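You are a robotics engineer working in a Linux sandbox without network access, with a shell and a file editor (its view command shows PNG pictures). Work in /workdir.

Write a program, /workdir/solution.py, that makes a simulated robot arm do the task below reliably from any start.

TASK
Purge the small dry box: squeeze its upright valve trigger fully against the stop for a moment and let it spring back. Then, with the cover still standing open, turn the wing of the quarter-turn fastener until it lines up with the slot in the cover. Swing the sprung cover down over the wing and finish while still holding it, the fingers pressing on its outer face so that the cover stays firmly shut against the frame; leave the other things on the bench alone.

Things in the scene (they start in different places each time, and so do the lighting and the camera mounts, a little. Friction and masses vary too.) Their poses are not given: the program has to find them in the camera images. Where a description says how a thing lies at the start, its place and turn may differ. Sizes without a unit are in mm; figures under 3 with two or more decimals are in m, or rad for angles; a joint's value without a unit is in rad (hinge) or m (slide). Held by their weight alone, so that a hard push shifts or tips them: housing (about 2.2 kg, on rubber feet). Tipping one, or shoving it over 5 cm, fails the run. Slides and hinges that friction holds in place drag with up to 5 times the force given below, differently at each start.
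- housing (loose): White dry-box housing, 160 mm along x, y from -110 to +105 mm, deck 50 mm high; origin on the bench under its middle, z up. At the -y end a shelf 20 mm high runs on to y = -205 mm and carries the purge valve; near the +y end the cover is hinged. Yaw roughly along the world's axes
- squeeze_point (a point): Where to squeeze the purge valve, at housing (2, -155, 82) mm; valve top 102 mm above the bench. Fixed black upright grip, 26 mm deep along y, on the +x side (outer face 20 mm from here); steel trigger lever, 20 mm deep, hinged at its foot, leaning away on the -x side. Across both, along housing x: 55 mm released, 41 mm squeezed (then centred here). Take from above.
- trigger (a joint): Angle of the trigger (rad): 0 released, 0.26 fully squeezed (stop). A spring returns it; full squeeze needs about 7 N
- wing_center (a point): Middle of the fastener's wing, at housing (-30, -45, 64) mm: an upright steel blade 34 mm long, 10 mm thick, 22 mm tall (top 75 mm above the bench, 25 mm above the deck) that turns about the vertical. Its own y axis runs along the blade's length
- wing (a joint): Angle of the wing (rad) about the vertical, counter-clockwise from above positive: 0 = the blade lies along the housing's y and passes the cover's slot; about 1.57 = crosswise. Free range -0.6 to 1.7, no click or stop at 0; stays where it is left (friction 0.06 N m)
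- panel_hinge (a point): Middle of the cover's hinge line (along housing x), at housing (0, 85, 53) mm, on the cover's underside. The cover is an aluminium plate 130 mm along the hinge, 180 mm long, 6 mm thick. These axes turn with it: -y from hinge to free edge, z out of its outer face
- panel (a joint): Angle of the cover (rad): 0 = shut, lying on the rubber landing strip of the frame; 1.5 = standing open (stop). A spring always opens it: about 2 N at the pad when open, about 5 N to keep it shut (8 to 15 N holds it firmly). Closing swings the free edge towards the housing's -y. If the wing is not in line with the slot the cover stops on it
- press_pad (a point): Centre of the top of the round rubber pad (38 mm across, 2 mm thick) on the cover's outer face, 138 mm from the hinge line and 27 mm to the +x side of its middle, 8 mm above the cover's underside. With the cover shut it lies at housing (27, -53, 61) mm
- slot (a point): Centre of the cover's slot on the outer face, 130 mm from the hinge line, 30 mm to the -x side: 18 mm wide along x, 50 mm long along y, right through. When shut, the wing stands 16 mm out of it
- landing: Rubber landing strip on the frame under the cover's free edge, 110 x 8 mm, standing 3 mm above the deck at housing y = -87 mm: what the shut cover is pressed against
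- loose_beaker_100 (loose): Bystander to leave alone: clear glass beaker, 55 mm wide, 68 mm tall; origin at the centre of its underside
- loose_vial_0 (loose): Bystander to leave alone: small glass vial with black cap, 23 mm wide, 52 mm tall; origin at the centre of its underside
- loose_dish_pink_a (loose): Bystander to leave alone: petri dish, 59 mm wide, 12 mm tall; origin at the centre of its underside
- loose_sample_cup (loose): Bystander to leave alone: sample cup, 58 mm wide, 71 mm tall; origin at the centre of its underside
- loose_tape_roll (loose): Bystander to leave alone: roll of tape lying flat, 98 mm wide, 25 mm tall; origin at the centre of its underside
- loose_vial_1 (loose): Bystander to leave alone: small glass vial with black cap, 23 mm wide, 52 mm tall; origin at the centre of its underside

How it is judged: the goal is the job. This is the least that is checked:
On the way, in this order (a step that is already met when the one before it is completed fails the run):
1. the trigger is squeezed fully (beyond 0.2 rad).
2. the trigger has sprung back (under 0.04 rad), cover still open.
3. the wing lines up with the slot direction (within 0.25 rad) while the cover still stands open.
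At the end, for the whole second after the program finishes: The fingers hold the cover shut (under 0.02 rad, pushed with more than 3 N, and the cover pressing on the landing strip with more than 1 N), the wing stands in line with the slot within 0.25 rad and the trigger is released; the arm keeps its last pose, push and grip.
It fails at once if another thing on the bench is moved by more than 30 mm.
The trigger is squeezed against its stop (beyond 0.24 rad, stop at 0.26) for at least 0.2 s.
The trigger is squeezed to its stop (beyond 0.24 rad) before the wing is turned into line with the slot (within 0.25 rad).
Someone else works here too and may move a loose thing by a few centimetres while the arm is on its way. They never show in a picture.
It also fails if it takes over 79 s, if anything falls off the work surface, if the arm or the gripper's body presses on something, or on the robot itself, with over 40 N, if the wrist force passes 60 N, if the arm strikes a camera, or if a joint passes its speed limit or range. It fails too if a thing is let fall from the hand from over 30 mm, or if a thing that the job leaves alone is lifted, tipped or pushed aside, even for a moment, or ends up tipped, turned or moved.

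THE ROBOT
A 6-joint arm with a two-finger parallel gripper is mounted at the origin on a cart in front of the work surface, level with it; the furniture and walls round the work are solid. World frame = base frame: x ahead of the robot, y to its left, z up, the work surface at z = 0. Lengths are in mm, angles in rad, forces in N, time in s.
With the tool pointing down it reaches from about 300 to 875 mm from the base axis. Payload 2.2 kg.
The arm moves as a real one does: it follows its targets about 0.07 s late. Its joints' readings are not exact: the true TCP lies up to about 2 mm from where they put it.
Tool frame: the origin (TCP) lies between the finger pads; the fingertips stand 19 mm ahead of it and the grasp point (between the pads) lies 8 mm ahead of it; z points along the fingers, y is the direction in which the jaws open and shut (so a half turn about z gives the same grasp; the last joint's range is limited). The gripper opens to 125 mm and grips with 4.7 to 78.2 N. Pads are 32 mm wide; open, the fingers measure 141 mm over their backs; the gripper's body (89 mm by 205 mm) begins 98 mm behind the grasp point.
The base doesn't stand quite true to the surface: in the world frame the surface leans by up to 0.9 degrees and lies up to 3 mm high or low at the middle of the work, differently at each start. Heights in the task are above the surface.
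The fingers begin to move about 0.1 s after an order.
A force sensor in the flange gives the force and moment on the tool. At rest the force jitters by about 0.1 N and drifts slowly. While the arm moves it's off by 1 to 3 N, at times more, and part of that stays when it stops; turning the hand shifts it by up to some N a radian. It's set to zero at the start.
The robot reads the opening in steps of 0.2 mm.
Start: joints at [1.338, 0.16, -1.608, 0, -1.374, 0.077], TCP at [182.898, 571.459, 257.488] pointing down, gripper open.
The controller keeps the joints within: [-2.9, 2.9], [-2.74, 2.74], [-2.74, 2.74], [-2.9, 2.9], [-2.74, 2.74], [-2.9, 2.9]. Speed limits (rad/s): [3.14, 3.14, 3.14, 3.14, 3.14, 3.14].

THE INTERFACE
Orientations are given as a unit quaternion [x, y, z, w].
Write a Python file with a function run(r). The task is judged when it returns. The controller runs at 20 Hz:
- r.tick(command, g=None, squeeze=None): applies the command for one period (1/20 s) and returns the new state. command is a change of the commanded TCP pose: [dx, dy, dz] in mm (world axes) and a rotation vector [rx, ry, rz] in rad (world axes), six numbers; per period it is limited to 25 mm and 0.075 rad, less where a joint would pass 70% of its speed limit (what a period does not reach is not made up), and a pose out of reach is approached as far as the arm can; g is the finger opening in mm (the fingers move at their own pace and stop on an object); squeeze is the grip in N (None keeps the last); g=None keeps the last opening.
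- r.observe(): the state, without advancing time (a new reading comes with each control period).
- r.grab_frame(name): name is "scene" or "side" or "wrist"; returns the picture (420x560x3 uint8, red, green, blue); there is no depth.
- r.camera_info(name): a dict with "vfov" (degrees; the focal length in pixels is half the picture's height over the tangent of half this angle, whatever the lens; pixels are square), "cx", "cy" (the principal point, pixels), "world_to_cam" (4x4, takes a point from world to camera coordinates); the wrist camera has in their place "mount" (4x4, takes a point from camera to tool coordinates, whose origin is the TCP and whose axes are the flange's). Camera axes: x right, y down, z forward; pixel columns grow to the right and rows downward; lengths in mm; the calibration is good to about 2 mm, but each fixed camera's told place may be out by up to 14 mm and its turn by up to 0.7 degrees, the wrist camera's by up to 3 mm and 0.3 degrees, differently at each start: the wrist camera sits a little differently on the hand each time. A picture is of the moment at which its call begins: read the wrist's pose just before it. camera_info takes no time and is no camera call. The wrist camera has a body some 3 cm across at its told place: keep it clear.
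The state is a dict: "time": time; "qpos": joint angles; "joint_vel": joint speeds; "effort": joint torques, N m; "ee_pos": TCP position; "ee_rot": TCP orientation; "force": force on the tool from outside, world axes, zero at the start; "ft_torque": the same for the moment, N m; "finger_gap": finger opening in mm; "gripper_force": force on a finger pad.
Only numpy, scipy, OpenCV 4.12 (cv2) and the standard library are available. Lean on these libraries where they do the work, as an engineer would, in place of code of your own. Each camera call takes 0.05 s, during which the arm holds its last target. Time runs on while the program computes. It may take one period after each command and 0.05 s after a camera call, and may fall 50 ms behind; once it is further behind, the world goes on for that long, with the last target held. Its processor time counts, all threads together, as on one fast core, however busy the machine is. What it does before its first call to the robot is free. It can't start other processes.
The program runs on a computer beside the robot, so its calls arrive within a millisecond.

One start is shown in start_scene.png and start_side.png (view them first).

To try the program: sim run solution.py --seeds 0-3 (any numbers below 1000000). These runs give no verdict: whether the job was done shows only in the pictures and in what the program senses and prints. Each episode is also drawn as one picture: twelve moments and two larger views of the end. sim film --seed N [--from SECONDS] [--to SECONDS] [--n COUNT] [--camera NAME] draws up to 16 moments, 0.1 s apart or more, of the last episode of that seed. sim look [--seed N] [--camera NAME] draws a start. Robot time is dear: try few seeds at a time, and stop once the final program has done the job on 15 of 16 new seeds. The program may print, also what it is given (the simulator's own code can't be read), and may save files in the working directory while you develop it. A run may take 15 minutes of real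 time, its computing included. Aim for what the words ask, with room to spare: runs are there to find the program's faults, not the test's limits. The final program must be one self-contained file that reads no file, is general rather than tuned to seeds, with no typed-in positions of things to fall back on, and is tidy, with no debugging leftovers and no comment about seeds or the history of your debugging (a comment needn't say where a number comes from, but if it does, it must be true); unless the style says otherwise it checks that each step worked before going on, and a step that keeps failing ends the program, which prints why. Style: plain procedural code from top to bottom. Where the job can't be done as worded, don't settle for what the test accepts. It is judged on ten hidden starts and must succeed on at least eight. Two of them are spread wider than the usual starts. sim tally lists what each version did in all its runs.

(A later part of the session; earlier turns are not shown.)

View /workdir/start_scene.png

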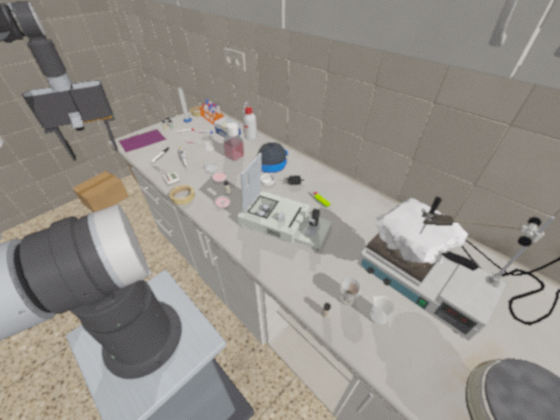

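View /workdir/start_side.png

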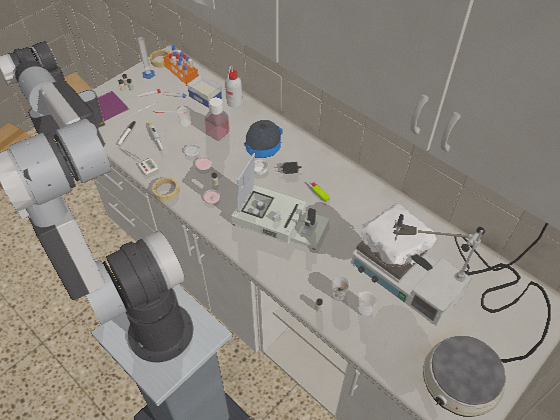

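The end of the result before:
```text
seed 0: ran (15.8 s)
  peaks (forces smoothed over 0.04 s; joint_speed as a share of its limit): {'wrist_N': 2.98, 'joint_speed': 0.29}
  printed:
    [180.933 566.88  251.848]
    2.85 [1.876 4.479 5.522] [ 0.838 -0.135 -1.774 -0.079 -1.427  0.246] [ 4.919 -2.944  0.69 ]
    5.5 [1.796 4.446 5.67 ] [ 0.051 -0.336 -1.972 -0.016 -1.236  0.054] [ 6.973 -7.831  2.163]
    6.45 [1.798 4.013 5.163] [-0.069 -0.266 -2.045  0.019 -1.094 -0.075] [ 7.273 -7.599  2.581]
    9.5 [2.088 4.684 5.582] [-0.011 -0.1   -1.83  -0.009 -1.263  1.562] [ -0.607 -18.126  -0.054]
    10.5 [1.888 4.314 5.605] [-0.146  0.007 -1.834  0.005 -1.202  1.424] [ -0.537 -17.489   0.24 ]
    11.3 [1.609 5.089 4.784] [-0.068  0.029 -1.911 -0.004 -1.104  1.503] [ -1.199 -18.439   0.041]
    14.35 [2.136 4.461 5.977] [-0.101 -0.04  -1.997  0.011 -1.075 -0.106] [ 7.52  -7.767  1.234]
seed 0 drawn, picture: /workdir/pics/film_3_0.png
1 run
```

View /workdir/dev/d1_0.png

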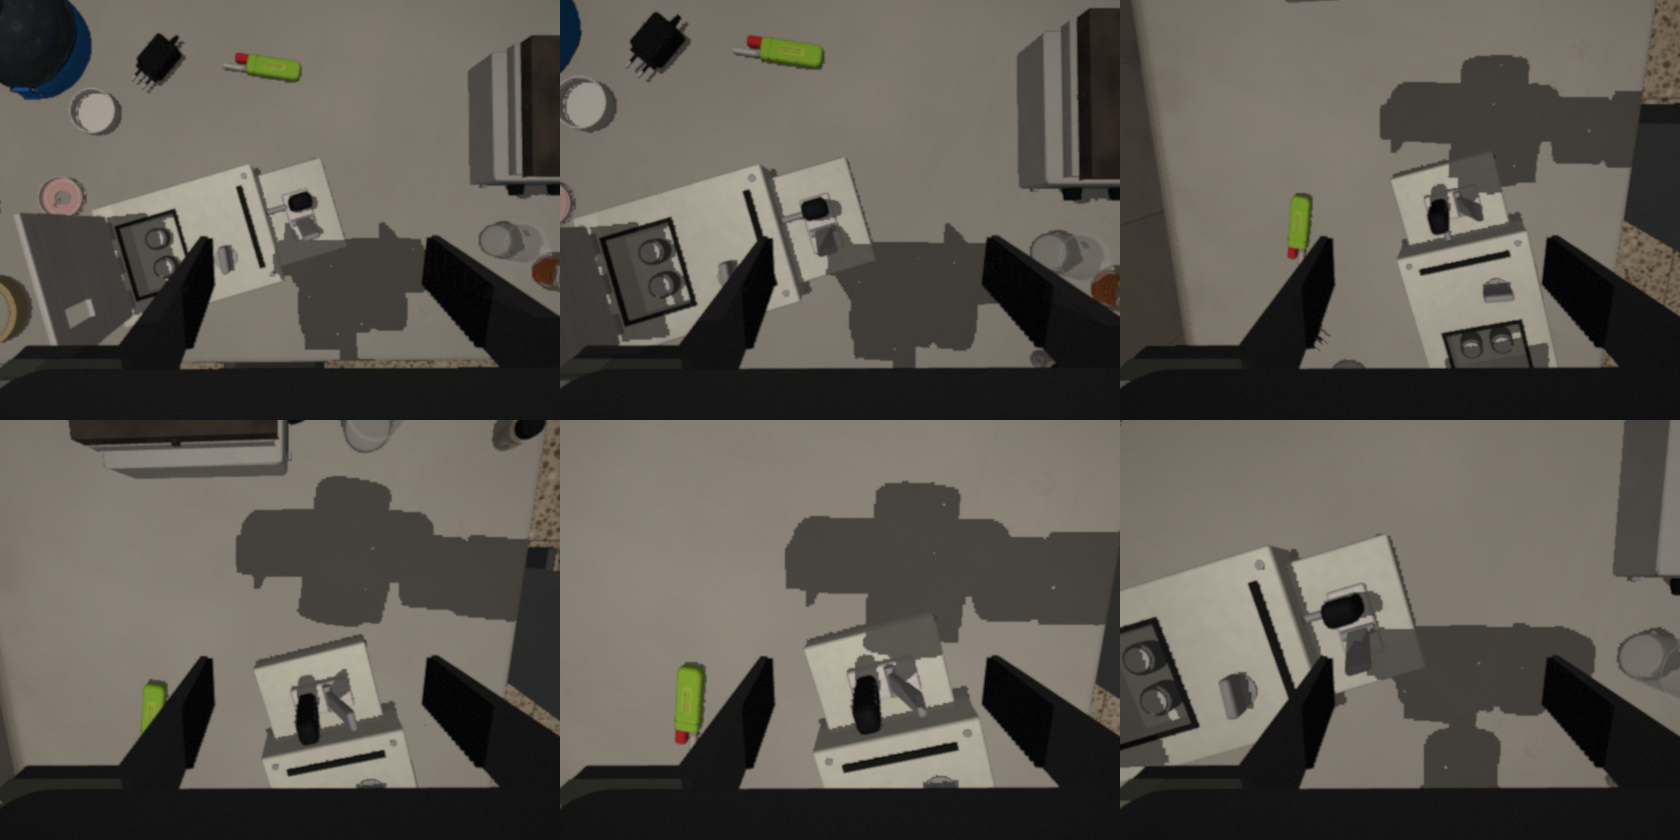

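```bash
cd /workdir; python3 -c "
import cv2,numpy as np,pickle
D,L=pickle.load(open('dev/d1_0.pkl','rb'))
def z(i,x,y,w,h,f): return cv2.resize(cv2.convertScaleAbs(D[i][3][y:y+h,x:x+w,::-1],alpha=1.5),None,fx=f,fy=f,interpolation=cv2.INTER_CUBIC)
cv2.imwrite('dev/m.png',np.vstack([np.hstack([z(3,0,140,320,200,3),z(4,240,140,240,200,3)]),np.hstack([z(7,0,100,320,240,3),z(6,200,140,240,240,3)])]))
cv2.imwrite('dev/m2.png',np.hstack([z(8,0,0,400,300,2),z(9,0,0,400,300,2)]))"
```

View /workdir/dev/m.png

View /workdir/dev/m2.png

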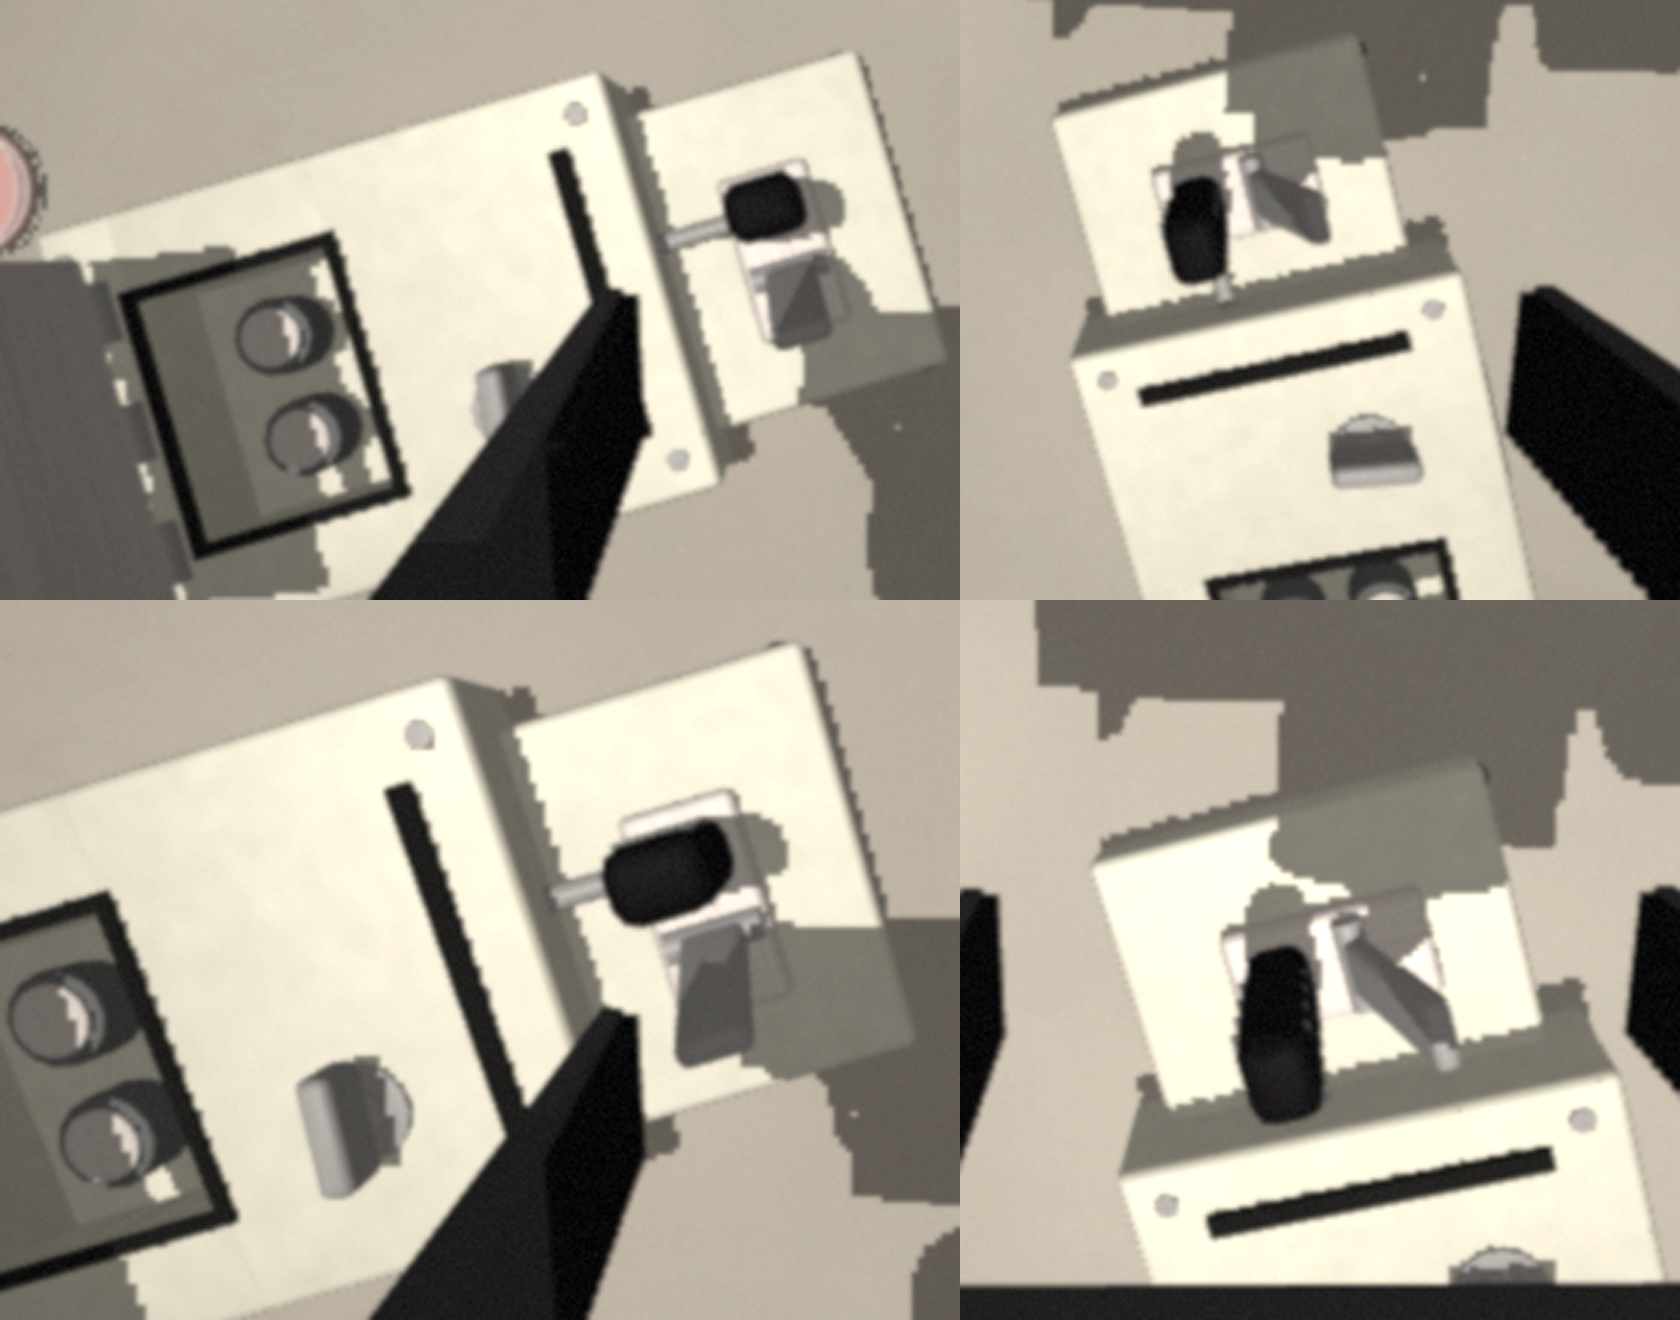

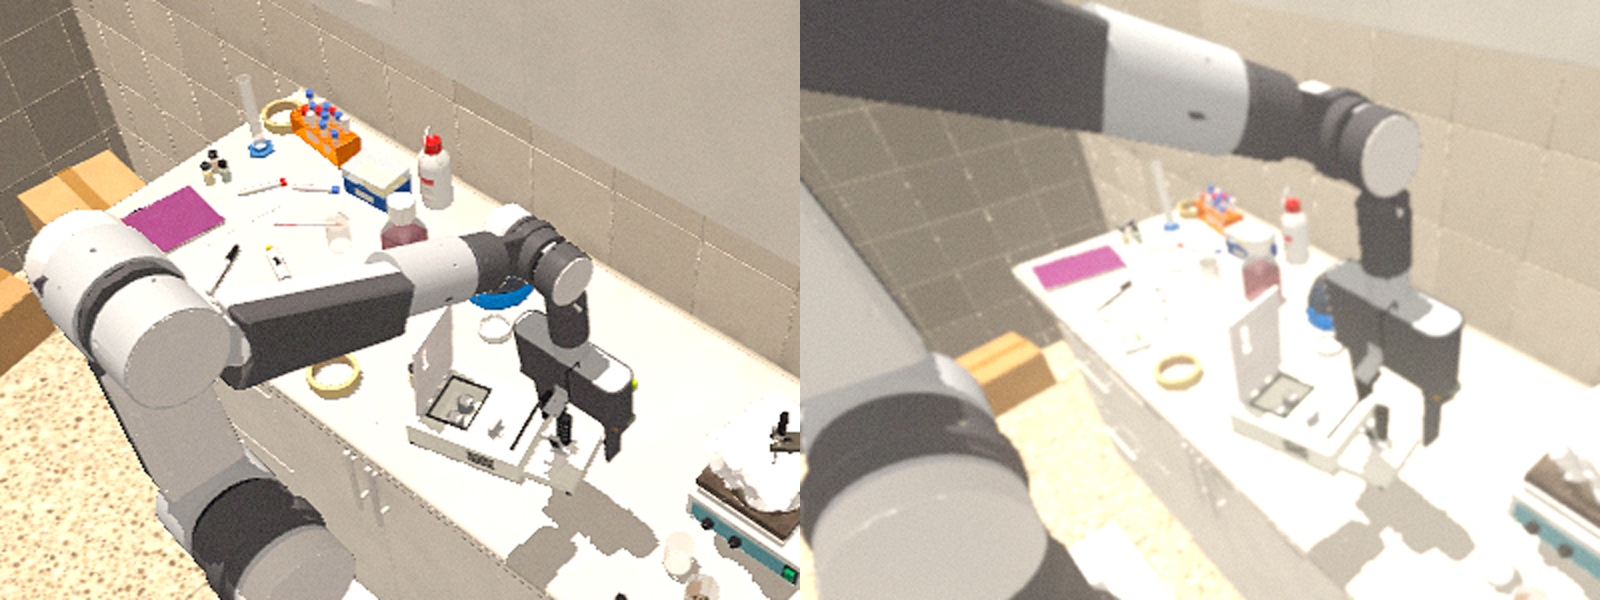

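```bash
cd /workdir; cat > dev/kin.py <<'E'
import numpy as np,pickle
from scipy.spatial.transform import Rotation as Ro
from scipy.optimize import least_squares
np.set_printoptions(precision=2,suppress=True)
D,L=pickle.load(open('dev/d1_0.pkl','rb'))
Q=np.array([s['qpos'] for s in L]);P=np.array([s['ee_pos'] for s in L]);RR=Ro.from_quat([s['ee_rot'] for s in L])
import itertools
def fk(q,p,sg):
    h,a,b,off,t,e,off2=p
    R1=Ro.from_euler('z',q[:,:1]);R2=R1*Ro.from_euler('y',sg[0]*q[:,1:2]);R3=R2*Ro.from_euler('y',sg[1]*q[:,2:3]);R4=R3*Ro.from_euler('z',q[:,3:4]*sg[3]);R5=R4*Ro.from_euler('y',sg[2]*q[:,4:5])
    W=np.array([0,0,h])+R2.apply([0,off,a])+R3.apply([e,0,b])+R4.apply([0,off2,0])
    return W+R5.apply([0,0,t]),W
for sg in itertools.product([1,-1],repeat=4):
    o=least_squares(lambda p:(fk(Q,p,sg)[0]-P).ravel(),[200,500,500,0,400,0,0])
    if o.cost<1e4:print(sg,o.x,np.std(o.fun))
F=np.array([s['force'] for s in L]);M=RR.as_matrix()
A=np.concatenate([M,np.tile(np.eye(3),(len(M),1,1))],2).reshape(-1,6)
x=np.linalg.lstsq(A,F.ravel(),rcond=None)[0];res=(A@x-F.ravel()).reshape(-1,3);print(x,res.std(0),abs(res).max(0))
print(np.c_[F,res][::6])
E
python3 dev/kin.py
cat > dev/cal.py <<'E'
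import numpy as np,pickle,cv2
from scipy.spatial.transform import Rotation as Ro
from scipy.optimize import least_squares
np.set_printoptions(precision=3,suppress=True)
D,L=pickle.load(open('dev/d1_0.pkl','rb'))
# clicked points in montage
def c(i,x0,y0,ox,oy,pts): return [(i,k,(x0+(u-ox+.5)/3-.5,y0+(v-oy+.5)/3-.5)) for k,(u,v) in pts.items()]
O=c(3,0,140,0,0,dict(sp=(559,151),scp=(575,112),scm=(679,460),g1=(333,231),g2=(411,495),g3=(196,559),g4=(119,296),dp=(599,72),dm=(719,482),hp=(855,51),hm=(946,360)))+\
 c(4,240,140,960,0,dict(sp=(1141,397),sm=(1409,340),scp=(1107,380),scm=(1433,308),g1=(1205,580),g2=(1446,539),dp=(1072,359),dm=(1461,273),hp=(1053,121)))+\
 c(7,0,100,0,600,dict(sp=(398,787),scp=(419,734),g1=(110,891),g2=(238,1219),dp=(446,677),hp=(801,643),hm=(914,1040)))+\
 c(6,200,140,960,600,dict(sp=(1209,1227),sm=(1553,1158),scp=(1166,1204),scm=(1582,1119),dp=(1119,1179),dm=(1618,1075),hp=(1092,868)))
def unpack(p):
    a,b,g,y0,y1,gz,sw=p[13:20]
    return dict(sp=(55,-87,53),sm=(-55,-87,53),scp=(a,b,51),scm=(-a,b,51),g1=(g,y0,gz),g2=(-g,y0,gz),g3=(-g,y1,gz),g4=(g,y1,gz),dp=(80,-110,50),dm=(-80,-110,50),hp=(sw,-205,20),hm=(-sw,-205,20))
def res(p):
    M=unpack(p);out=[]
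    for i,k,uv in O:
        _,s,K,_=D[i];X=Ro.from_rotvec(p[3:6]).apply(M[k])+p[:3]
        X=Ro.from_quat(s['ee_rot']).inv().apply(X-s['ee_pos']);m=K['mount'];X=m[:3,:3].T@(X-m[:3,3]-p[6:9]);X=Ro.from_rotvec(p[9:12]).apply(X)
        x=X[:2]/X[2];x=x*(1+p[12]*(x@x));f=210/np.tan(np.radians(K['vfov']/2))
        out+=list(x*f+[K['cx'],K['cy']]-uv)
    return np.r_[out,p[6:9]/2*.5,p[9:12]/.003*.5,p[3:5]/.01*.5,p[2]/3*.5]
o=least_squares(res,[540,20,0,0,0,.3]+[0]*7+[68,-98,50,0,80,52,60],x_scale='jac')
print(o.x[:6],o.x[6:13],o.x[13:]);print(o.fun)
E
python3 dev/cal.py
```

```text
(1, -1, -1, 1) [339.56 404.13 544.37  15.86 374.43  -0.   -61.81] 1.3202727116895745e-11
[ 9.29 -1.23  0.82 -1.93 -8.89  0.77] [0.53 0.63 0.73] [1.49 2.22 3.71]
[[ -0.07  -0.41  -0.18  -0.2    0.74   0.03]
 [  0.09  -0.09   0.07  -0.05   0.37  -0.1 ]
 [  1.35   0.21   0.01  -0.41  -0.16   0.07]
 [  1.88  -1.55   0.02   0.23   1.14   0.2 ]
 [  3.19  -0.29  -0.11   0.11  -0.78   0.51]
 [  5.69  -2.06   0.86  -1.42   0.24  -0.27]
 [  5.2   -3.09  -0.06  -0.3    0.68   0.74]
 [  5.14  -2.39   0.47  -0.06  -0.23   0.27]
 [  5.3   -2.66   1.28  -0.02  -0.19  -0.44]
 [  6.    -3.91   0.18  -0.29   0.5    0.88]
 [  6.99  -4.31   1.77  -0.78   0.1   -0.4 ]
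 [  6.89  -5.93   1.26  -0.23   0.77   0.44]
 [  7.54  -5.59   1.06  -0.56  -0.55   0.96]
 [  6.72  -8.26   2.73   0.44   1.28  -0.47]
 [  7.26  -8.19   2.21  -0.03   0.65   0.2 ]
 [  7.23  -6.28   4.9   -0.    -1.34  -2.39]
 [  8.52  -7.3    2.85  -1.28  -0.35  -0.41]
 [  7.31  -8.02   2.27  -0.07   0.32   0.19]
 [  6.75  -8.8    2.68   0.56   0.32  -0.24]
 [  6.83 -10.19   1.28   0.44   0.16   1.07]
 [  7.08 -11.79   1.83  -0.26  -0.26   0.31]
 [  6.18 -14.14   1.86  -0.4   -0.03  -0.06]
 [  3.33 -16.47   1.12   0.88   0.49   0.24]
 [  1.7  -17.14   1.16   0.71  -0.09  -0.23]
 [  1.39 -17.55   0.43  -0.62  -0.35   0.12]
 [ -0.81 -18.64   0.04   0.5    0.5    0.27]
 [ -0.93 -16.27   1.47   0.35  -1.9   -1.24]
 [ -0.62 -16.94  -0.77  -0.01  -1.24   0.96]
 [ -0.97 -19.47   1.25   0.33   1.29  -1.07]
 [  0.53 -17.9   -1.1   -1.15  -0.28   1.24]
 [ -0.71 -17.84   0.21   0.3   -0.31  -0.01]
 [  1.46 -18.03   0.19  -0.85   0.1    0.12]
 [  2.62 -17.45   1.31  -0.38   0.14  -0.84]
 [  4.36 -15.15   0.63  -0.28  -0.97   0.03]
 [  5.66 -13.84   0.92   0.06  -0.51  -0.1 ]
 [  7.27 -11.48   0.54  -0.42  -0.76   0.4 ]
 [  7.44 -10.04   0.98  -0.06  -0.16   0.02]
 [  7.74  -8.76   0.9   -0.27   0.17   0.1 ]
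 [  7.67  -7.35   1.63  -0.26  -0.39  -0.64]]
[504.698 116.36   -2.595  -0.011  -0.001   0.287] [ 3.423 -0.207  0.601  0.003 -0.    -0.004  0.027] [ 66.997 -97.544  50.448  -0.105  81.285  52.93   63.973]
[-0.926  0.311  0.202  0.375 -0.124 -0.038  0.061  0.058 -0.061 -0.28
  0.03  -0.017 -0.158 -0.415 -0.222 -0.574  0.724  0.466 -0.251 -0.173
  0.104 -0.576  0.035  1.046  0.382  1.176  0.013  0.401  0.553  0.834
  0.255  0.086 -0.064  0.07  -0.864  0.253  0.228 -0.103 -0.299 -0.089
 -0.442  0.221  0.486  0.236 -0.527  0.121  0.62  -0.179  0.754 -0.417
 -0.742  0.323  0.251  0.194  0.219 -0.016 -0.172  0.544 -0.071 -0.508
  0.462 -0.242 -0.6   -1.132 -0.052 -1.096 -0.007 -0.474  0.856 -0.052
  0.15   0.554 -0.041 -0.584 -0.536 -0.057 -0.433]
```

```bash
cd /workdir; cat >> dev/cal.py <<'E'
p=o.x
def rect(i,z,sc=4):
    xs,ys=np.meshgrid(np.arange(-90,90,1/sc),np.arange(100,-120,-1/sc))
    _,s,K,im=D[i];X=Ro.from_rotvec(p[3:6]).apply(np.c_[xs.ravel(),ys.ravel(),np.full(xs.size,z)])+p[:3]
    X=Ro.from_quat(s['ee_rot']).inv().apply(X-s['ee_pos']);m=K['mount'];X=(X-m[:3,3]-p[6:9])@m[:3,:3];X=Ro.from_rotvec(p[9:12]).apply(X)
    x=X[:,:2]/X[:,2:];x=x*(1+p[12]*(x*x).sum(1,keepdims=True));f=210/np.tan(np.radians(K['vfov']/2));uv=(x*f+[K['cx'],K['cy']]).reshape(*xs.shape,2).astype('f4')
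    return cv2.remap(im,uv,None,cv2.INTER_CUBIC)[...,::-1]
I=[rect(i,52) for i in (2,3,4,7)]
for J in I:
    g=J[...,1];print('y=40',g[240,::4][30:50],g[240,::4][130:150]);print('x=30',g[::4,480][12:30],g[::4,480][90:105],g[::4,480][178:197])
cv2.imwrite('dev/m.png',cv2.resize(np.hstack(I),None,fx=.6,fy=.6)*1)
E
python3 dev/cal.py | tail -22
```

View /workdir/dev/m.png

```text
  0.03  -0.017 -0.158 -0.415 -0.222 -0.574  0.724  0.466 -0.251 -0.173
  0.104 -0.576  0.035  1.046  0.382  1.176  0.013  0.401  0.553  0.834
  0.255  0.086 -0.064  0.07  -0.864  0.253  0.228 -0.103 -0.299 -0.089
 -0.442  0.221  0.486  0.236 -0.527  0.121  0.62  -0.179  0.754 -0.417
 -0.742  0.323  0.251  0.194  0.219 -0.016 -0.172  0.544 -0.071 -0.508
  0.462 -0.242 -0.6   -1.132 -0.052 -1.096 -0.007 -0.474  0.856 -0.052
  0.15   0.554 -0.041 -0.584 -0.536 -0.057 -0.433]
y=40 [23 24 23 24 24 25 24 24 24 24 25 23 22 23 25 25 24 23 27 32] [ 79  78  77  75  69  60  42  25  14  11  26  51  70  76  79  86 104 137
 160 166]
x=30 [82 83 83 81 77 65 45 25 10  8 16 27 42 59 67 67 67 67] [165 166 167 163 147 113  71  32  25  51  90 135 164 168 168] [171 172 174 175 170 157 123  73  36  24  21  21  28  50  94 140 162 171
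 171]
y=40 [85 83 78 76 76 75 74 74 69 48 25 12  7 20 39 56 64 68 72 74] [ 75  75  73  67  61  57  44  25  10   9  18  40  65  73  73  73  86 117
 145 153]
x=30 [77 77 77 76 72 56 31 11  7 11 14 21 41 58 65 64 63 63] [157 159 156 144 110  58  27  18  28  63 112 147 155 156 155] [167 169 170 169 158 119  62  28  19  18  17  20  38  83 132 158 167 168
 168]
y=40 [76 76 74 74 75 74 74 75 73 63 42 22 10 13 29 53 68 74 76 76] [ 74  71  70  69  68  64  53  36  19  11  17  30  49  65  74  77  90 113
 135 146]
x=30 [18 18 19 18 17 16 18 18 15 17 19 19 20 20 20 18 17 19] [ 73  77  77  70  59  41  25  20  17  37  72 113 142 150 152] [164 164 166 165 161 129  82  45  25  19  20  21  28  57  99 134 158 166
 165]
y=40 [81 79 75 74 74 72 72 73 59 34 16  8 11 17 39 60 66 65 65 65] [0 0 0 0 0 0 0 0 0 0 0 0 0 0 0 0 0 0 0 0]
x=30 [0 0 0 0 0 0 0 0 0 0 0 0 0 0 0 0 0 0] [ 30  29  33  31  21  21  19  20  16  37  92 136 150 149 150] [168 169 169 166 141  74  23  17  19  21  19  17  30  82 138 163 168 168
 168]
```

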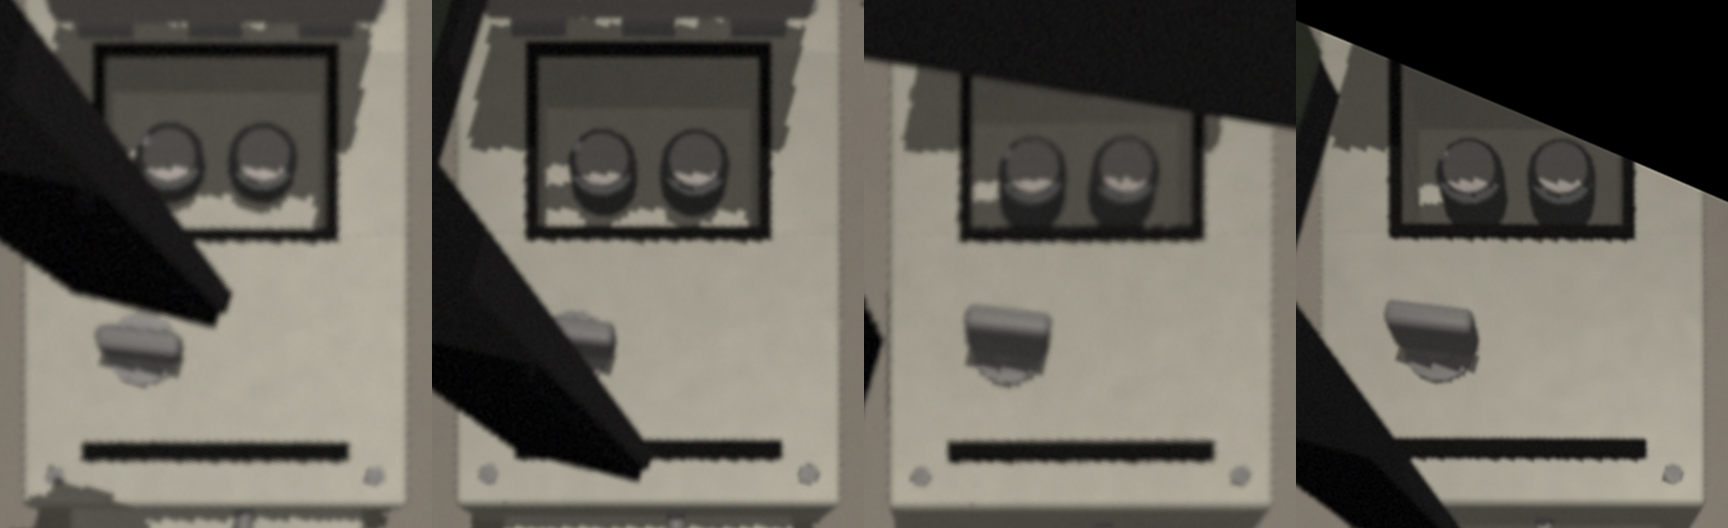

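```bash
cd /workdir; cat > solution.py <<'E'
"""Purge the dry box, line up the fastener's wing and hold the cover shut.

The housing is located with the wrist camera, from its black landing strip and
the black gasket round its well, and is looked at again before every step.
Lengths are in mm, angles in rad, forces in N.
"""
import cv2
import numpy as np
from scipy.ndimage import gaussian_filter1d, map_coordinates
from scipy.optimize import least_squares
from scipy.spatial.transform import Rotation

RATE = 20
ATTEMPTS = 3

# Hand and arm
OPEN = 125.0
TIP_AHEAD = 19.0
PAD_HALF_WIDTH = 16.0
WRIST_BEHIND = 375.0        # from the TCP back to the wrist joint
WRIST_FREE_X = 560.0        # the wrist joint clears the wall cabinet if it is this near ...
WRIST_FREE_Z = 495.0        # ... or lower than this
BUMP_FORCE = 8.0

# Places of the TCP from which the bench is searched
SURVEY = [(470, 10, 330), (470, 170, 330), (470, -150, 330), (530, 10, 330)]

# The dry box, in the housing's frame
SQUEEZE_POINT = np.array([2.0, -155.0, 82.0])
SQUEEZED_WIDTH = 41.0
WING_TOP = np.array([-30.0, -45.0, 75.0])
WING_THICKNESS = 10.0
WING_RANGE = (-0.6, 1.7)
HINGE = np.array([0.0, 85.0, 53.0])
PAD_FROM_HINGE = np.array([27.0, -138.0, 8.0])
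COVER_OPEN = 1.5
HOLD_FORCE = 11.5

# Black bars on the deck as (one end, other end, width): the strip, then the gasket's four sides
BAR_HEIGHT = 51.5
BARS = [((-55, -87), (55, -87), 8.0),
        ((-48.4, 2.8), (48.4, 2.8), 4.0), ((-48.4, 79.3), (48.4, 79.3), 4.0),
        ((-48.4, 2.8), (-48.4, 79.3), 4.0), ((48.4, 2.8), (48.4, 79.3), 4.0)]

# The fit's unknowns: housing place (3), lean (2) and yaw; camera shift (3), turn (3) and
# radial distortion. The spreads say how far from zero each is expected to be.
SPREAD = np.array([np.inf, np.inf, 2.5, 0.01, 0.01, np.inf, 2, 2, 2, 0.003, 0.003, 0.003, 0.04])


# ---------------------------------------------------------------- seeing

def housing_rotation(fit):
    return Rotation.from_rotvec([fit[3], fit[4], 0]) * Rotation.from_euler("z", fit[5])


def to_world(fit, points):
    return housing_rotation(fit).apply(points) + fit[:3]


def take_view(r):
    """A grey wrist picture with the pose it was taken from."""
    state = r.observe()
    grey = cv2.cvtColor(r.grab_frame("wrist"), cv2.COLOR_RGB2GRAY).astype(np.float32)
    return {"grey": grey, "state": state, "info": r.camera_info("wrist")}


def project(view, fit, world):
    """Pixels (column, row) of world points, for an array of any shape ending in 3."""
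    state, info = view["state"], view["info"]
    mount = np.asarray(info["mount"])
    tool = (world.reshape(-1, 3) - state["ee_pos"]) @ Rotation.from_quat(state["ee_rot"]).as_matrix()
    cam = (tool - mount[:3, 3] - fit[6:9]) @ (mount[:3, :3] @ Rotation.from_rotvec(fit[9:12]).as_matrix())
    flat = cam[:, :2] / cam[:, 2:]
    flat *= 1 + fit[12] * np.minimum((flat ** 2).sum(axis=1, keepdims=True), 1.0)
    focal = view["grey"].shape[0] / 2 / np.tan(np.radians(info["vfov"]) / 2)
    return (flat * focal + [info["cx"], info["cy"]]).reshape(world.shape[:-1] + (2,))


def housing_pixels(view, fit, points):
    return project(view, fit, to_world(fit, points.reshape(-1, 3)).reshape(points.shape))


def sample(view, pixels):
    """Grey values at the pixels; black outside the picture."""
    return map_coordinates(view["grey"], [pixels[..., 1], pixels[..., 0]], order=1)


def bar_template(yaw, cell, half):
    """Top view of the bars for one yaw: positive on them, negative beside them."""
    turn = Rotation.from_euler("z", yaw).as_matrix()[:2, :2]
    image = np.zeros((2 * half + 1, 2 * half + 1), np.uint8)
    for a, b, width in BARS:
        along = np.subtract(b, a) / np.linalg.norm(np.subtract(b, a))
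        side = np.array([-along[1], along[0]]) * width / 2
        corners = np.array([a + side, b + side, b - side, a - side]) @ turn.T / cell + half
        cv2.fillConvexPoly(image, np.round(corners * 16).astype(np.int32), 1, shift=4)
    image = image.astype(np.float32)
    return cv2.GaussianBlur(image, (0, 0), 0.8) - cv2.GaussianBlur(image, (0, 0), 4.0)


def search_housing(view, fit, centre, reach, yaws):
    """Coarse pose: match the bars against the narrow black things in a top view of the deck's plane."""
    cell, half = 2.0, 58
    steps = np.arange(-half - reach // cell, half + reach // cell + 1) * cell
    x, y = np.meshgrid(centre[0] + steps, centre[1] + steps)
    top = sample(view, project(view, fit, np.dstack([x, y, np.full_like(x, fit[2] + BAR_HEIGHT)])))
    surround = cv2.morphologyEx(top, cv2.MORPH_CLOSE, np.ones((7, 7), np.uint8))
    black = np.clip(((surround - top) / (surround + 8) - 0.35) / 0.3, 0, 1)
    matches = []
    for yaw in yaws:
        scores = cv2.matchTemplate(black, bar_template(yaw, cell, half), cv2.TM_CCORR)
        _, score, _, (col, row) = cv2.minMaxLoc(scores)
        matches.append((score, x[0, col + half], y[row + half, 0], yaw))
    found = fit.copy()
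    found[[0, 1, 5]] = max(matches)[1:]
    return found


def trace_bars(view, fit):
    """Find the bars' centre lines and the strip's ends near where the fit puts them.

    Returns marks, one a row: point on the housing (3), its pixel (2), the picture
    direction in which it was measured (2), and the bar's index (-1: an end of the strip).
    """
    offsets = np.arange(-10, 10.01, 0.25)
    probes = []
    for index, (a, b, _) in enumerate(BARS):
        a, b = np.array(a, float), np.array(b, float)
        length = np.linalg.norm(b - a)
        along = (b - a) / length
        probes += [(a + along * d, (-along[1], along[0]), index) for d in np.arange(8, length - 7, 4)]
    for end in BARS[0][:2]:
        probes += [((end[0], end[1] + d), (np.sign(end[0]), 0), -1) for d in (-1.5, -0.5, 0.5, 1.5)]
    points = np.array([[*p[0], BAR_HEIGHT] for p in probes])
    across = np.array([[*p[1], 0] for p in probes])
    lines = housing_pixels(view, fit, points[:, None] + offsets[:, None] * across[:, None])
    beside = housing_pixels(view, fit, points + np.cross([0, 0, 1], across))
    marks = []
    for point, line, other, grey, (_, _, index) in zip(points, lines, beside, sample(view, lines), probes):
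        darkest = 20 + int(np.argmin(grey[20:-20]))
        flanks = [grey[darkest:].max()] + ([grey[:darkest].max()] if index >= 0 else [])
        if grey.min() <= 0 or min(flanks) < 2 * grey[darkest] + 8:
            continue
        level = min((grey[darkest] + min(flanks)) / 2, 2.5 * grey[darkest] + 15)
        light = np.flatnonzero(grey > level)
        after = light[light > darkest][0]
        where = after - (grey[after] - level) / (grey[after] - grey[after - 1])
        if index >= 0:
            before = light[light < darkest][-1]
            start = before + (grey[before] - level) / (grey[before] - grey[before + 1])
            if abs((where - start) * 0.25 - BARS[index][2]) > 2.5:
                continue
            where = (where + start) / 2
        pixel = [np.interp(where, np.arange(len(line)), line[:, k]) for k in (0, 1)]
        tangent = other - line[len(line) // 2]
        marks.append([*point, *pixel, *np.array([-tangent[1], tangent[0]]) / np.linalg.norm(tangent), index])
    return np.array(marks).reshape(-1, 8)


def mark_errors(view, fit):
    marks = view["marks"]
    return ((housing_pixels(view, fit, marks[:, :3]) - marks[:, 3:5]) * marks[:, 5:7]).sum(axis=1)


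def refine(views, fit):
    """Fit the housing's pose and the camera's mounting to the marks of all the views."""
    def errors(trial):
        return np.concatenate([mark_errors(view, trial) for view in views] + [1.5 * trial / SPREAD])
    scale = [1, 1, 1, 0.01, 0.01, 0.01, 1, 1, 1, 0.003, 0.003, 0.003, 0.03]
    return least_squares(errors, fit, loss="soft_l1", x_scale=scale, ftol=1e-4, max_nfev=15).x


def locate(view, fit):
    """Sharpen a coarse pose on one view; None if the bars are not really there."""
    planar = [0, 1, 5]

    def with_pose(pose):
        trial = fit.copy()
        trial[planar] = pose
        return trial

    for _ in range(2):
        view["marks"] = trace_bars(view, fit)
        bars = view["marks"][:, 7]
        if (bars == 0).sum() < 10 or ((bars == -1) | (bars >= 3)).sum() < 4:
            return None
        fit = with_pose(least_squares(lambda pose: mark_errors(view, with_pose(pose)), fit[planar],
                                      loss="soft_l1", x_scale=[1, 1, 0.01]).x)
    return fit if np.median(np.abs(mark_errors(view, fit))) < 1.5 else None


def wing_angle(view, fit):
    """The direction along which the picture of the wing's top shows the sharpest straight edges."""
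    u, v = np.meshgrid(np.arange(-14, 14.1, 1.0), np.arange(-8, 8.1, 0.5))
    blade = np.c_[v.ravel(), u.ravel(), np.full(u.size, -2.0)]
    angles = np.arange(WING_RANGE[0], WING_RANGE[1], 0.02)
    points = np.array([Rotation.from_euler("z", a).apply(blade) + WING_TOP for a in angles])
    grey = np.log(sample(view, housing_pixels(view, fit, points)) + 10).reshape(len(angles), *u.shape)
    edges = np.median(np.diff(grey, axis=1), axis=2)
    return angles[np.argmax(gaussian_filter1d((edges ** 2).sum(axis=1), 2))]


# ---------------------------------------------------------------- moving and feeling

def pointing_down(yaw):
    return Rotation.from_euler("z", yaw) * Rotation.from_euler("x", np.pi)


def hand_rotation(fit, blade_angle):
    """Hand pointing at the deck, its pads parallel to a blade at this wing angle (0: jaws along x)."""
    return housing_rotation(fit) * pointing_down(blade_angle - np.pi / 2)


def clear_of_cabinet(position, rotation):
    """Lean the hand back about the TCP as far as the wall cabinet over the bench demands."""
    leans = Rotation.from_rotvec(np.outer(np.arange(0, 0.7, 0.002), [0, -1, 0]))
    wrist = position + leans.apply(rotation.apply([0, 0, -WRIST_BEHIND]))
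    upright_z = wrist[0, 2]
    limit = WRIST_FREE_X + 6 * max(0.0, WRIST_FREE_Z - upright_z)
    return leans[int(np.argmax(wrist[:, 0] <= max(limit, wrist[-1, 0])))] * rotation


def wait(r, seconds, **grip):
    for _ in range(round(seconds * RATE)):
        state = r.tick(np.zeros(6), **grip)
    return state


def force_offset(states):
    """The part of the force reading that turns with the hand, from readings taken in free air."""
    turns = Rotation.from_quat([s["ee_rot"] for s in states]).as_matrix()
    forces = np.array([s["force"] for s in states])
    return np.linalg.lstsq((turns - turns.mean(axis=0)).reshape(-1, 3),
                           (forces - forces.mean(axis=0)).ravel(), rcond=0.2)[0]


def force_gauge(r, box):
    """Returns a function that gives a state's contact force, zeroed on the present reading."""
    def reading(state):
        return state["force"] - Rotation.from_quat(state["ee_rot"]).apply(box["force_offset"])
    zero = np.mean([reading(wait(r, 1 / RATE)) for _ in range(4)], axis=0)
    return lambda state: reading(state) - zero


def yield_to(force):
    """A small step that gives way to a force."""
    return np.clip(0.03 * force, -0.5, 0.5)


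def path_steps(positions, rotations, speed, turn_speed):
    """Commands that run through closely spaced poses with a smooth start and stop."""
    positions = np.array(positions)
    rotations = Rotation.concatenate(rotations)
    turns = (rotations[1:] * rotations[:-1].inv()).as_rotvec()
    shifts = np.diff(positions, axis=0)
    spans = np.hypot(np.linalg.norm(shifts, axis=1) / speed, np.linalg.norm(turns, axis=1) / turn_speed)
    times = np.r_[0, np.cumsum(spans + 1e-6)]
    totals = np.vstack([np.zeros(6), np.cumsum(np.hstack([shifts, turns]), axis=0)])
    phase = np.linspace(0, 1, int(1.5 * times[-1] * RATE) + 6)
    when = times[-1] * phase ** 2 * (3 - 2 * phase)
    return np.diff([np.interp(when, times, column) for column in totals.T]).T


def follow(r, steps, gauge=None, limit=BUMP_FORCE):
    """Run the commands; with a gauge, stop and return False when the force passes the limit."""
    for step in steps:
        state = r.tick(step)
        if gauge and np.linalg.norm(gauge(state)) > limit:
            return False
    return True


def move(r, position, rotation, speed=250.0, gauge=None):
    """Move straight to a pose and settle; False if a gauge is given and the hand met something."""
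    state = r.observe()
    start = Rotation.from_quat(state["ee_rot"])
    turn = (clear_of_cabinet(position, rotation) * start.inv()).as_rotvec()
    shares = np.linspace(0, 1, 25)
    positions = [state["ee_pos"] + share * (position - state["ee_pos"]) for share in shares]
    rotations = [start] + [clear_of_cabinet(p, Rotation.from_rotvec(share * turn) * start)
                           for p, share in zip(positions[1:], shares[1:])]
    arrived = follow(r, path_steps(positions, rotations, speed, 0.9), gauge)
    wait(r, 0.3)
    return arrived


def rise(r, height):
    """Go straight up until the TCP is at this height."""
    state = r.observe()
    if state["ee_pos"][2] < height:
        move(r, np.r_[state["ee_pos"][:2], height], Rotation.from_quat(state["ee_rot"]), speed=150.0)


# ---------------------------------------------------------------- keeping track of the housing

def survey(r, box):
    """Search the bench from high up until the housing is seen."""
    rise(r, SURVEY[0][2])
    for place in SURVEY:
        move(r, np.array(place, float), pointing_down(0), speed=300.0)
        view = take_view(r)
        middle = np.add(place[:2], (60, 40))
        fit = locate(view, search_housing(view, box["fit"], middle, 200, np.arange(-1.0, 1.01, 0.04)))
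        if fit is not None and (view["marks"][:, 7] > 0).sum() >= 25:
            box.update(fit=fit, views=[view])
            return
    raise RuntimeError("the dry box is not to be seen on the bench")


def look_from(r, box, place, blade_angle):
    """Bring the open hand to a place over the housing and update the housing's pose from there.

    If the housing has been moved, the hand follows it and looks again. Returns the view.
    """
    for _ in range(ATTEMPTS + 1):
        old = box["fit"]
        move(r, to_world(old, place), hand_rotation(old, blade_angle))
        view = take_view(r)
        fit = locate(view, search_housing(view, old, old[:2], 70, old[5] + np.arange(-0.32, 0.33, 0.04)))
        if fit is None:
            print("lost sight of the dry box; searching again")
            survey(r, box)
            move(r, to_world(box["fit"], np.r_[place[:2], 290]), hand_rotation(box["fit"], blade_angle))
            continue
        seen = view["marks"][:, :3]
        shift = np.linalg.norm(to_world(fit, seen) - to_world(old, seen), axis=1).max()
        if shift < (2.5 if len(box["views"]) >= 3 else 9.0):
            box["views"].append(view)
            box["fit"] = refine(box["views"], fit)
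            return view
        print(f"the dry box lies {shift:.0f} mm from where it was seen; following it")
        box.update(fit=fit, views=[view])
    raise RuntimeError("the dry box's place could not be confirmed")


# ---------------------------------------------------------------- the job

def purge(r, box):
    """Squeeze the trigger to its stop and let it spring back. Returns what went wrong, or None."""
    hover = SQUEEZE_POINT + [0, 0, 68]
    look_from(r, box, hover, 0.0)
    fit = box["fit"]
    jaw_axis = housing_rotation(fit).apply([1, 0, 0])
    wait(r, 0.3, g=105, squeeze=18)
    gauge = force_gauge(r, box)
    problem = None
    if move(r, to_world(fit, SQUEEZE_POINT + [0, 0, 9]), hand_rotation(fit, 0.0), 80.0, gauge):
        gauge = force_gauge(r, box)
        for opening in np.arange(100, 49, -2.5):
            state = r.tick(np.zeros(6), g=opening)
        # The last part is slow, and the hand centres itself so as not to push the box about.
        gaps = []
        for opening in np.r_[np.arange(50, 38, -0.4), np.full(24, 25)]:
            state = r.tick(np.r_[yield_to(gauge(state) @ jaw_axis) * jaw_axis, 0, 0, 0], g=opening)
            gaps.append(state["finger_gap"])
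        if np.abs(np.array(gaps[-12:]) - SQUEEZED_WIDTH).max() > 1.5:
            problem = f"the fingers stopped at {gaps[-1]:.1f} mm, not on the squeezed valve"
        for opening in np.arange(42, 85, 1.5):
            state = r.tick(np.zeros(6), g=opening)
        wait(r, 0.4, g=105)
    else:
        problem = "the hand met something on its way down to the valve"
    rise(r, to_world(fit, hover)[2])
    wait(r, 0.3, g=OPEN)
    return problem


def align_wing(r, box):
    """Turn the wing into line with the slot. Returns what went wrong, or None."""
    hover = WING_TOP + [0, 0, 70]
    view = look_from(r, box, hover, box["wing"])
    fit = box["fit"]
    box["wing"] = angle = min(wing_angle(view, fit), WING_RANGE[1] - 0.1)
    up = housing_rotation(fit).apply([0, 0, 1])
    wait(r, 0.1, g=55, squeeze=15)
    move(r, to_world(fit, WING_TOP + [0, 0, 35]), hand_rotation(fit, angle), 120.0)
    gauge = force_gauge(r, box)
    problem = None
    if move(r, to_world(fit, WING_TOP + [0, 0, 2]), hand_rotation(fit, angle), 60.0, gauge):
        gauge = force_gauge(r, box)
        state = r.observe()
        for opening in np.r_[np.arange(50, 18, -3), np.arange(18, 7, -0.6), np.zeros(6)]:
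            state = r.tick(np.r_[yield_to(gauge(state) * [1, 1, 0]), 0, 0, 0], g=opening)
        # The hand gives way sideways while it turns, so that it turns about the wing's own axis.
        turn = path_steps(np.zeros((2, 3)), [hand_rotation(fit, angle), hand_rotation(fit, 0.0)], 1.0, 0.6)
        for step in np.vstack([np.zeros((4, 6)), turn, np.zeros((6, 6))]):
            state = r.tick(step + np.r_[yield_to(gauge(state)), 0, 0, 0], squeeze=35)
            if np.linalg.norm(gauge(state)) > 2 * BUMP_FORCE:
                problem = "the wing resisted"
                break
        left = (Rotation.from_quat(state["ee_rot"]) * hand_rotation(fit, 0.0).inv()).as_rotvec() @ up
        box["wing"] = left
        if not problem and abs(state["finger_gap"] - WING_THICKNESS) > 2.5:
            problem = f"the fingers stood {state['finger_gap']:.1f} mm apart, not flat on the wing"
        wait(r, 0.6, g=55)
    else:
        problem = "the hand met something on its way down to the wing"
    rise(r, to_world(fit, hover)[2])
    wait(r, 0.1, g=OPEN)
    if problem:
        return problem
    view = look_from(r, box, np.array([0.0, -45.0, 200.0]), 0.0)
    box["wing"] = wing_angle(view, box["fit"])
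    return f"the wing stands at {box['wing']:.2f} rad" if abs(box["wing"]) > 0.15 else None


def pushing_pose(fit, angle):
    """TCP pose with the shut fingertips' front edge on the pad of the cover standing at this angle."""
    edge = HINGE + Rotation.from_euler("x", -angle).apply(PAD_FROM_HINGE - [0, PAD_HALF_WIDTH, 0])
    edge = to_world(fit, edge)
    edge_in_tool = [PAD_HALF_WIDTH, 0, TIP_AHEAD]
    rotation = housing_rotation(fit) * Rotation.from_euler("x", -0.2 * angle) * pointing_down(-np.pi / 2)
    rotation = clear_of_cabinet(edge - rotation.apply(edge_in_tool), rotation)
    return edge - rotation.apply(edge_in_tool), rotation


def swing(fit, start, end):
    return path_steps(*zip(*[pushing_pose(fit, a) for a in np.linspace(start, end, 40)]), 70.0, 0.5)


def shut_cover(r, box):
    """Swing the cover down and keep pressing on its pad. Returns what went wrong, or None."""
    behind, nearly_shut = COVER_OPEN + 0.17, 0.04
    rise(r, 285)
    look_from(r, box, np.array([0.0, 30.0, 285.0]), 0.0)
    fit = box["fit"]
    up = housing_rotation(fit).apply([0, 0, 1])
    position, rotation = pushing_pose(fit, behind)
    wait(r, 0.1, g=0, squeeze=30)
    move(r, position + 60 * up, rotation)
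    gauge = force_gauge(r, box)
    if not move(r, position, rotation, 80.0, gauge):
        problem = "the hand met something on its way down behind the cover"
    else:
        gauge = force_gauge(r, box)
        follow(r, swing(fit, behind, nearly_shut), gauge, HOLD_FORCE + 4)
        state = wait(r, 0.2)
        pushes = []
        while len(pushes) < 6 * RATE:
            pushes.append(gauge(state) @ up)
            if len(pushes) > RATE and np.abs(np.array(pushes[-RATE:]) - HOLD_FORCE).max() < 1.0:
                break
            state = r.tick(np.r_[np.clip(0.03 * (pushes[-1] - HOLD_FORCE), -0.3, 0.3) * up, 0, 0, 0])
        height = (state["ee_pos"] - pushing_pose(fit, 0.0)[0]) @ up
        if abs(height) < 5 and abs(pushes[-1] - HOLD_FORCE) < 3:
            print(f"holding the cover shut with {pushes[-1]:.1f} N")
            return None
        problem = f"the fingers stopped {height:.0f} mm above the shut cover's pad, pushing with {pushes[-1]:.1f} N"
        reach = housing_rotation(fit).inv().apply(state["ee_pos"] - to_world(fit, HINGE))
        follow(r, swing(fit, max(0.0, np.arctan2(reach[2] - TIP_AHEAD - PAD_FROM_HINGE[2], -reach[1])), behind))
        wait(r, 0.3)
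    rise(r, 285)
    wait(r, 0.1, g=OPEN)
    return problem


def insist(step, r, box):
    for _ in range(ATTEMPTS):
        problem = step(r, box)
        if problem is None:
            return
        print(f"{step.__name__}: {problem}")
    raise RuntimeError(f"{step.__name__} failed {ATTEMPTS} times: {problem}")


def run(r):
    box = {"fit": np.zeros(len(SPREAD)), "views": [], "wing": np.pi / 2}
    try:
        start = r.observe()
        survey(r, box)
        # Two views a quarter turn apart show up the camera's mounting error and the force offset.
        first = look_from(r, box, np.array([-80.0, -50.0, 280.0]), np.pi / 2)
        second = look_from(r, box, np.array([0.0, -70.0, 200.0]), 0.0)
        box["force_offset"] = force_offset([start, first["state"], second["state"]])
        insist(purge, r, box)
        insist(align_wing, r, box)
        insist(shut_cover, r, box)
    except RuntimeError as reason:
        print("stopped:", reason)
E
cat > dev/off.py <<'E'
import sys,pickle,time,numpy as np,cv2
sys.path.insert(0,'.');import solution as S
np.set_printoptions(precision=3,suppress=True,linewidth=170)
D,L=pickle.load(open('dev/d1_0.pkl','rb'))
fit=np.zeros(13);V=[]
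for i in range(2,8):
    v=dict(grey=cv2.cvtColor(D[i][3],cv2.COLOR_RGB2GRAY).astype('f4'),state=D[i][1],info=D[i][2])
    t=time.process_time();c=S.search_housing(v,fit,(530,50),200,np.arange(-1,1.01,.04));t1=time.process_time();f=S.locate(v,c)
    print(i,c[[0,1,5]],None if f is None else f[[0,1,5]],np.bincount((v['marks'][:,7]+1).astype(int)),t1-t)
    if f is not None: V.append(v);fit=S.refine(V,f);print('   ',fit,np.std(S.mark_errors(v,fit)),S.wing_angle(v,fit),time.process_time()-t1)
E
python3 dev/off.py
```

```text
2 [502.   116.     0.28] [502.168 115.564   0.289] [ 8 24 13 21  4 13] 0.2935175139999999
    [502.204 115.429  -0.186   0.002   0.      0.29    0.032   0.     -0.114   0.      0.     -0.      0.014] 0.1719663076821141 1.4600000000000017 0.19728956100000006
3 [502.   116.     0.28] [502.201 116.175   0.291] [ 8 12 21 21 16 15] 0.42241322599999975
    [502.157 117.436  -0.106  -0.001  -0.      0.29    0.031  -0.001  -0.063  -0.     -0.004  -0.      0.022] 0.35076918057773326 0.6400000000000011 0.21240125100000018
4 [506.   118.     0.28] [506.586 117.512   0.287] [ 8 24 11  0 15 11] 0.4255864960000002
    [504.231 115.399  -0.241   0.      0.      0.29    1.997   0.949  -0.033   0.     -0.001   0.      0.02 ] 0.35521656545023883 1.4600000000000017 0.254604166
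5 [502.   116.     0.28] [502.876 116.398   0.294] [ 8 24] 0.44009831399999966
    [504.762 115.184   0.239  -0.007  -0.002   0.287   2.051   0.503  -0.018   0.     -0.      0.002   0.022] 0.4143984383026425 -0.2999999999999997 0.29354726
6 [504.   116.     0.28] [504.047 115.59    0.291] [ 8 24] 0.4207098760000001
    [504.903 115.293   0.478  -0.007  -0.003   0.286   2.627   0.188   0.047  -0.001  -0.      0.003   0.022] 0.24787458966548703 -0.45999999999999985 0.23570149199999957
7 [504.   116.     0.28] [504.741 115.971   0.286] [ 4 22 11  0 15  5] 0.41877063999999997
    [505.574 115.531   0.559  -0.007  -0.003   0.282   2.593   1.285   0.155  -0.001  -0.002   0.007   0.023] 0.40060971661437034 1.4600000000000017 0.2507576939999998
```

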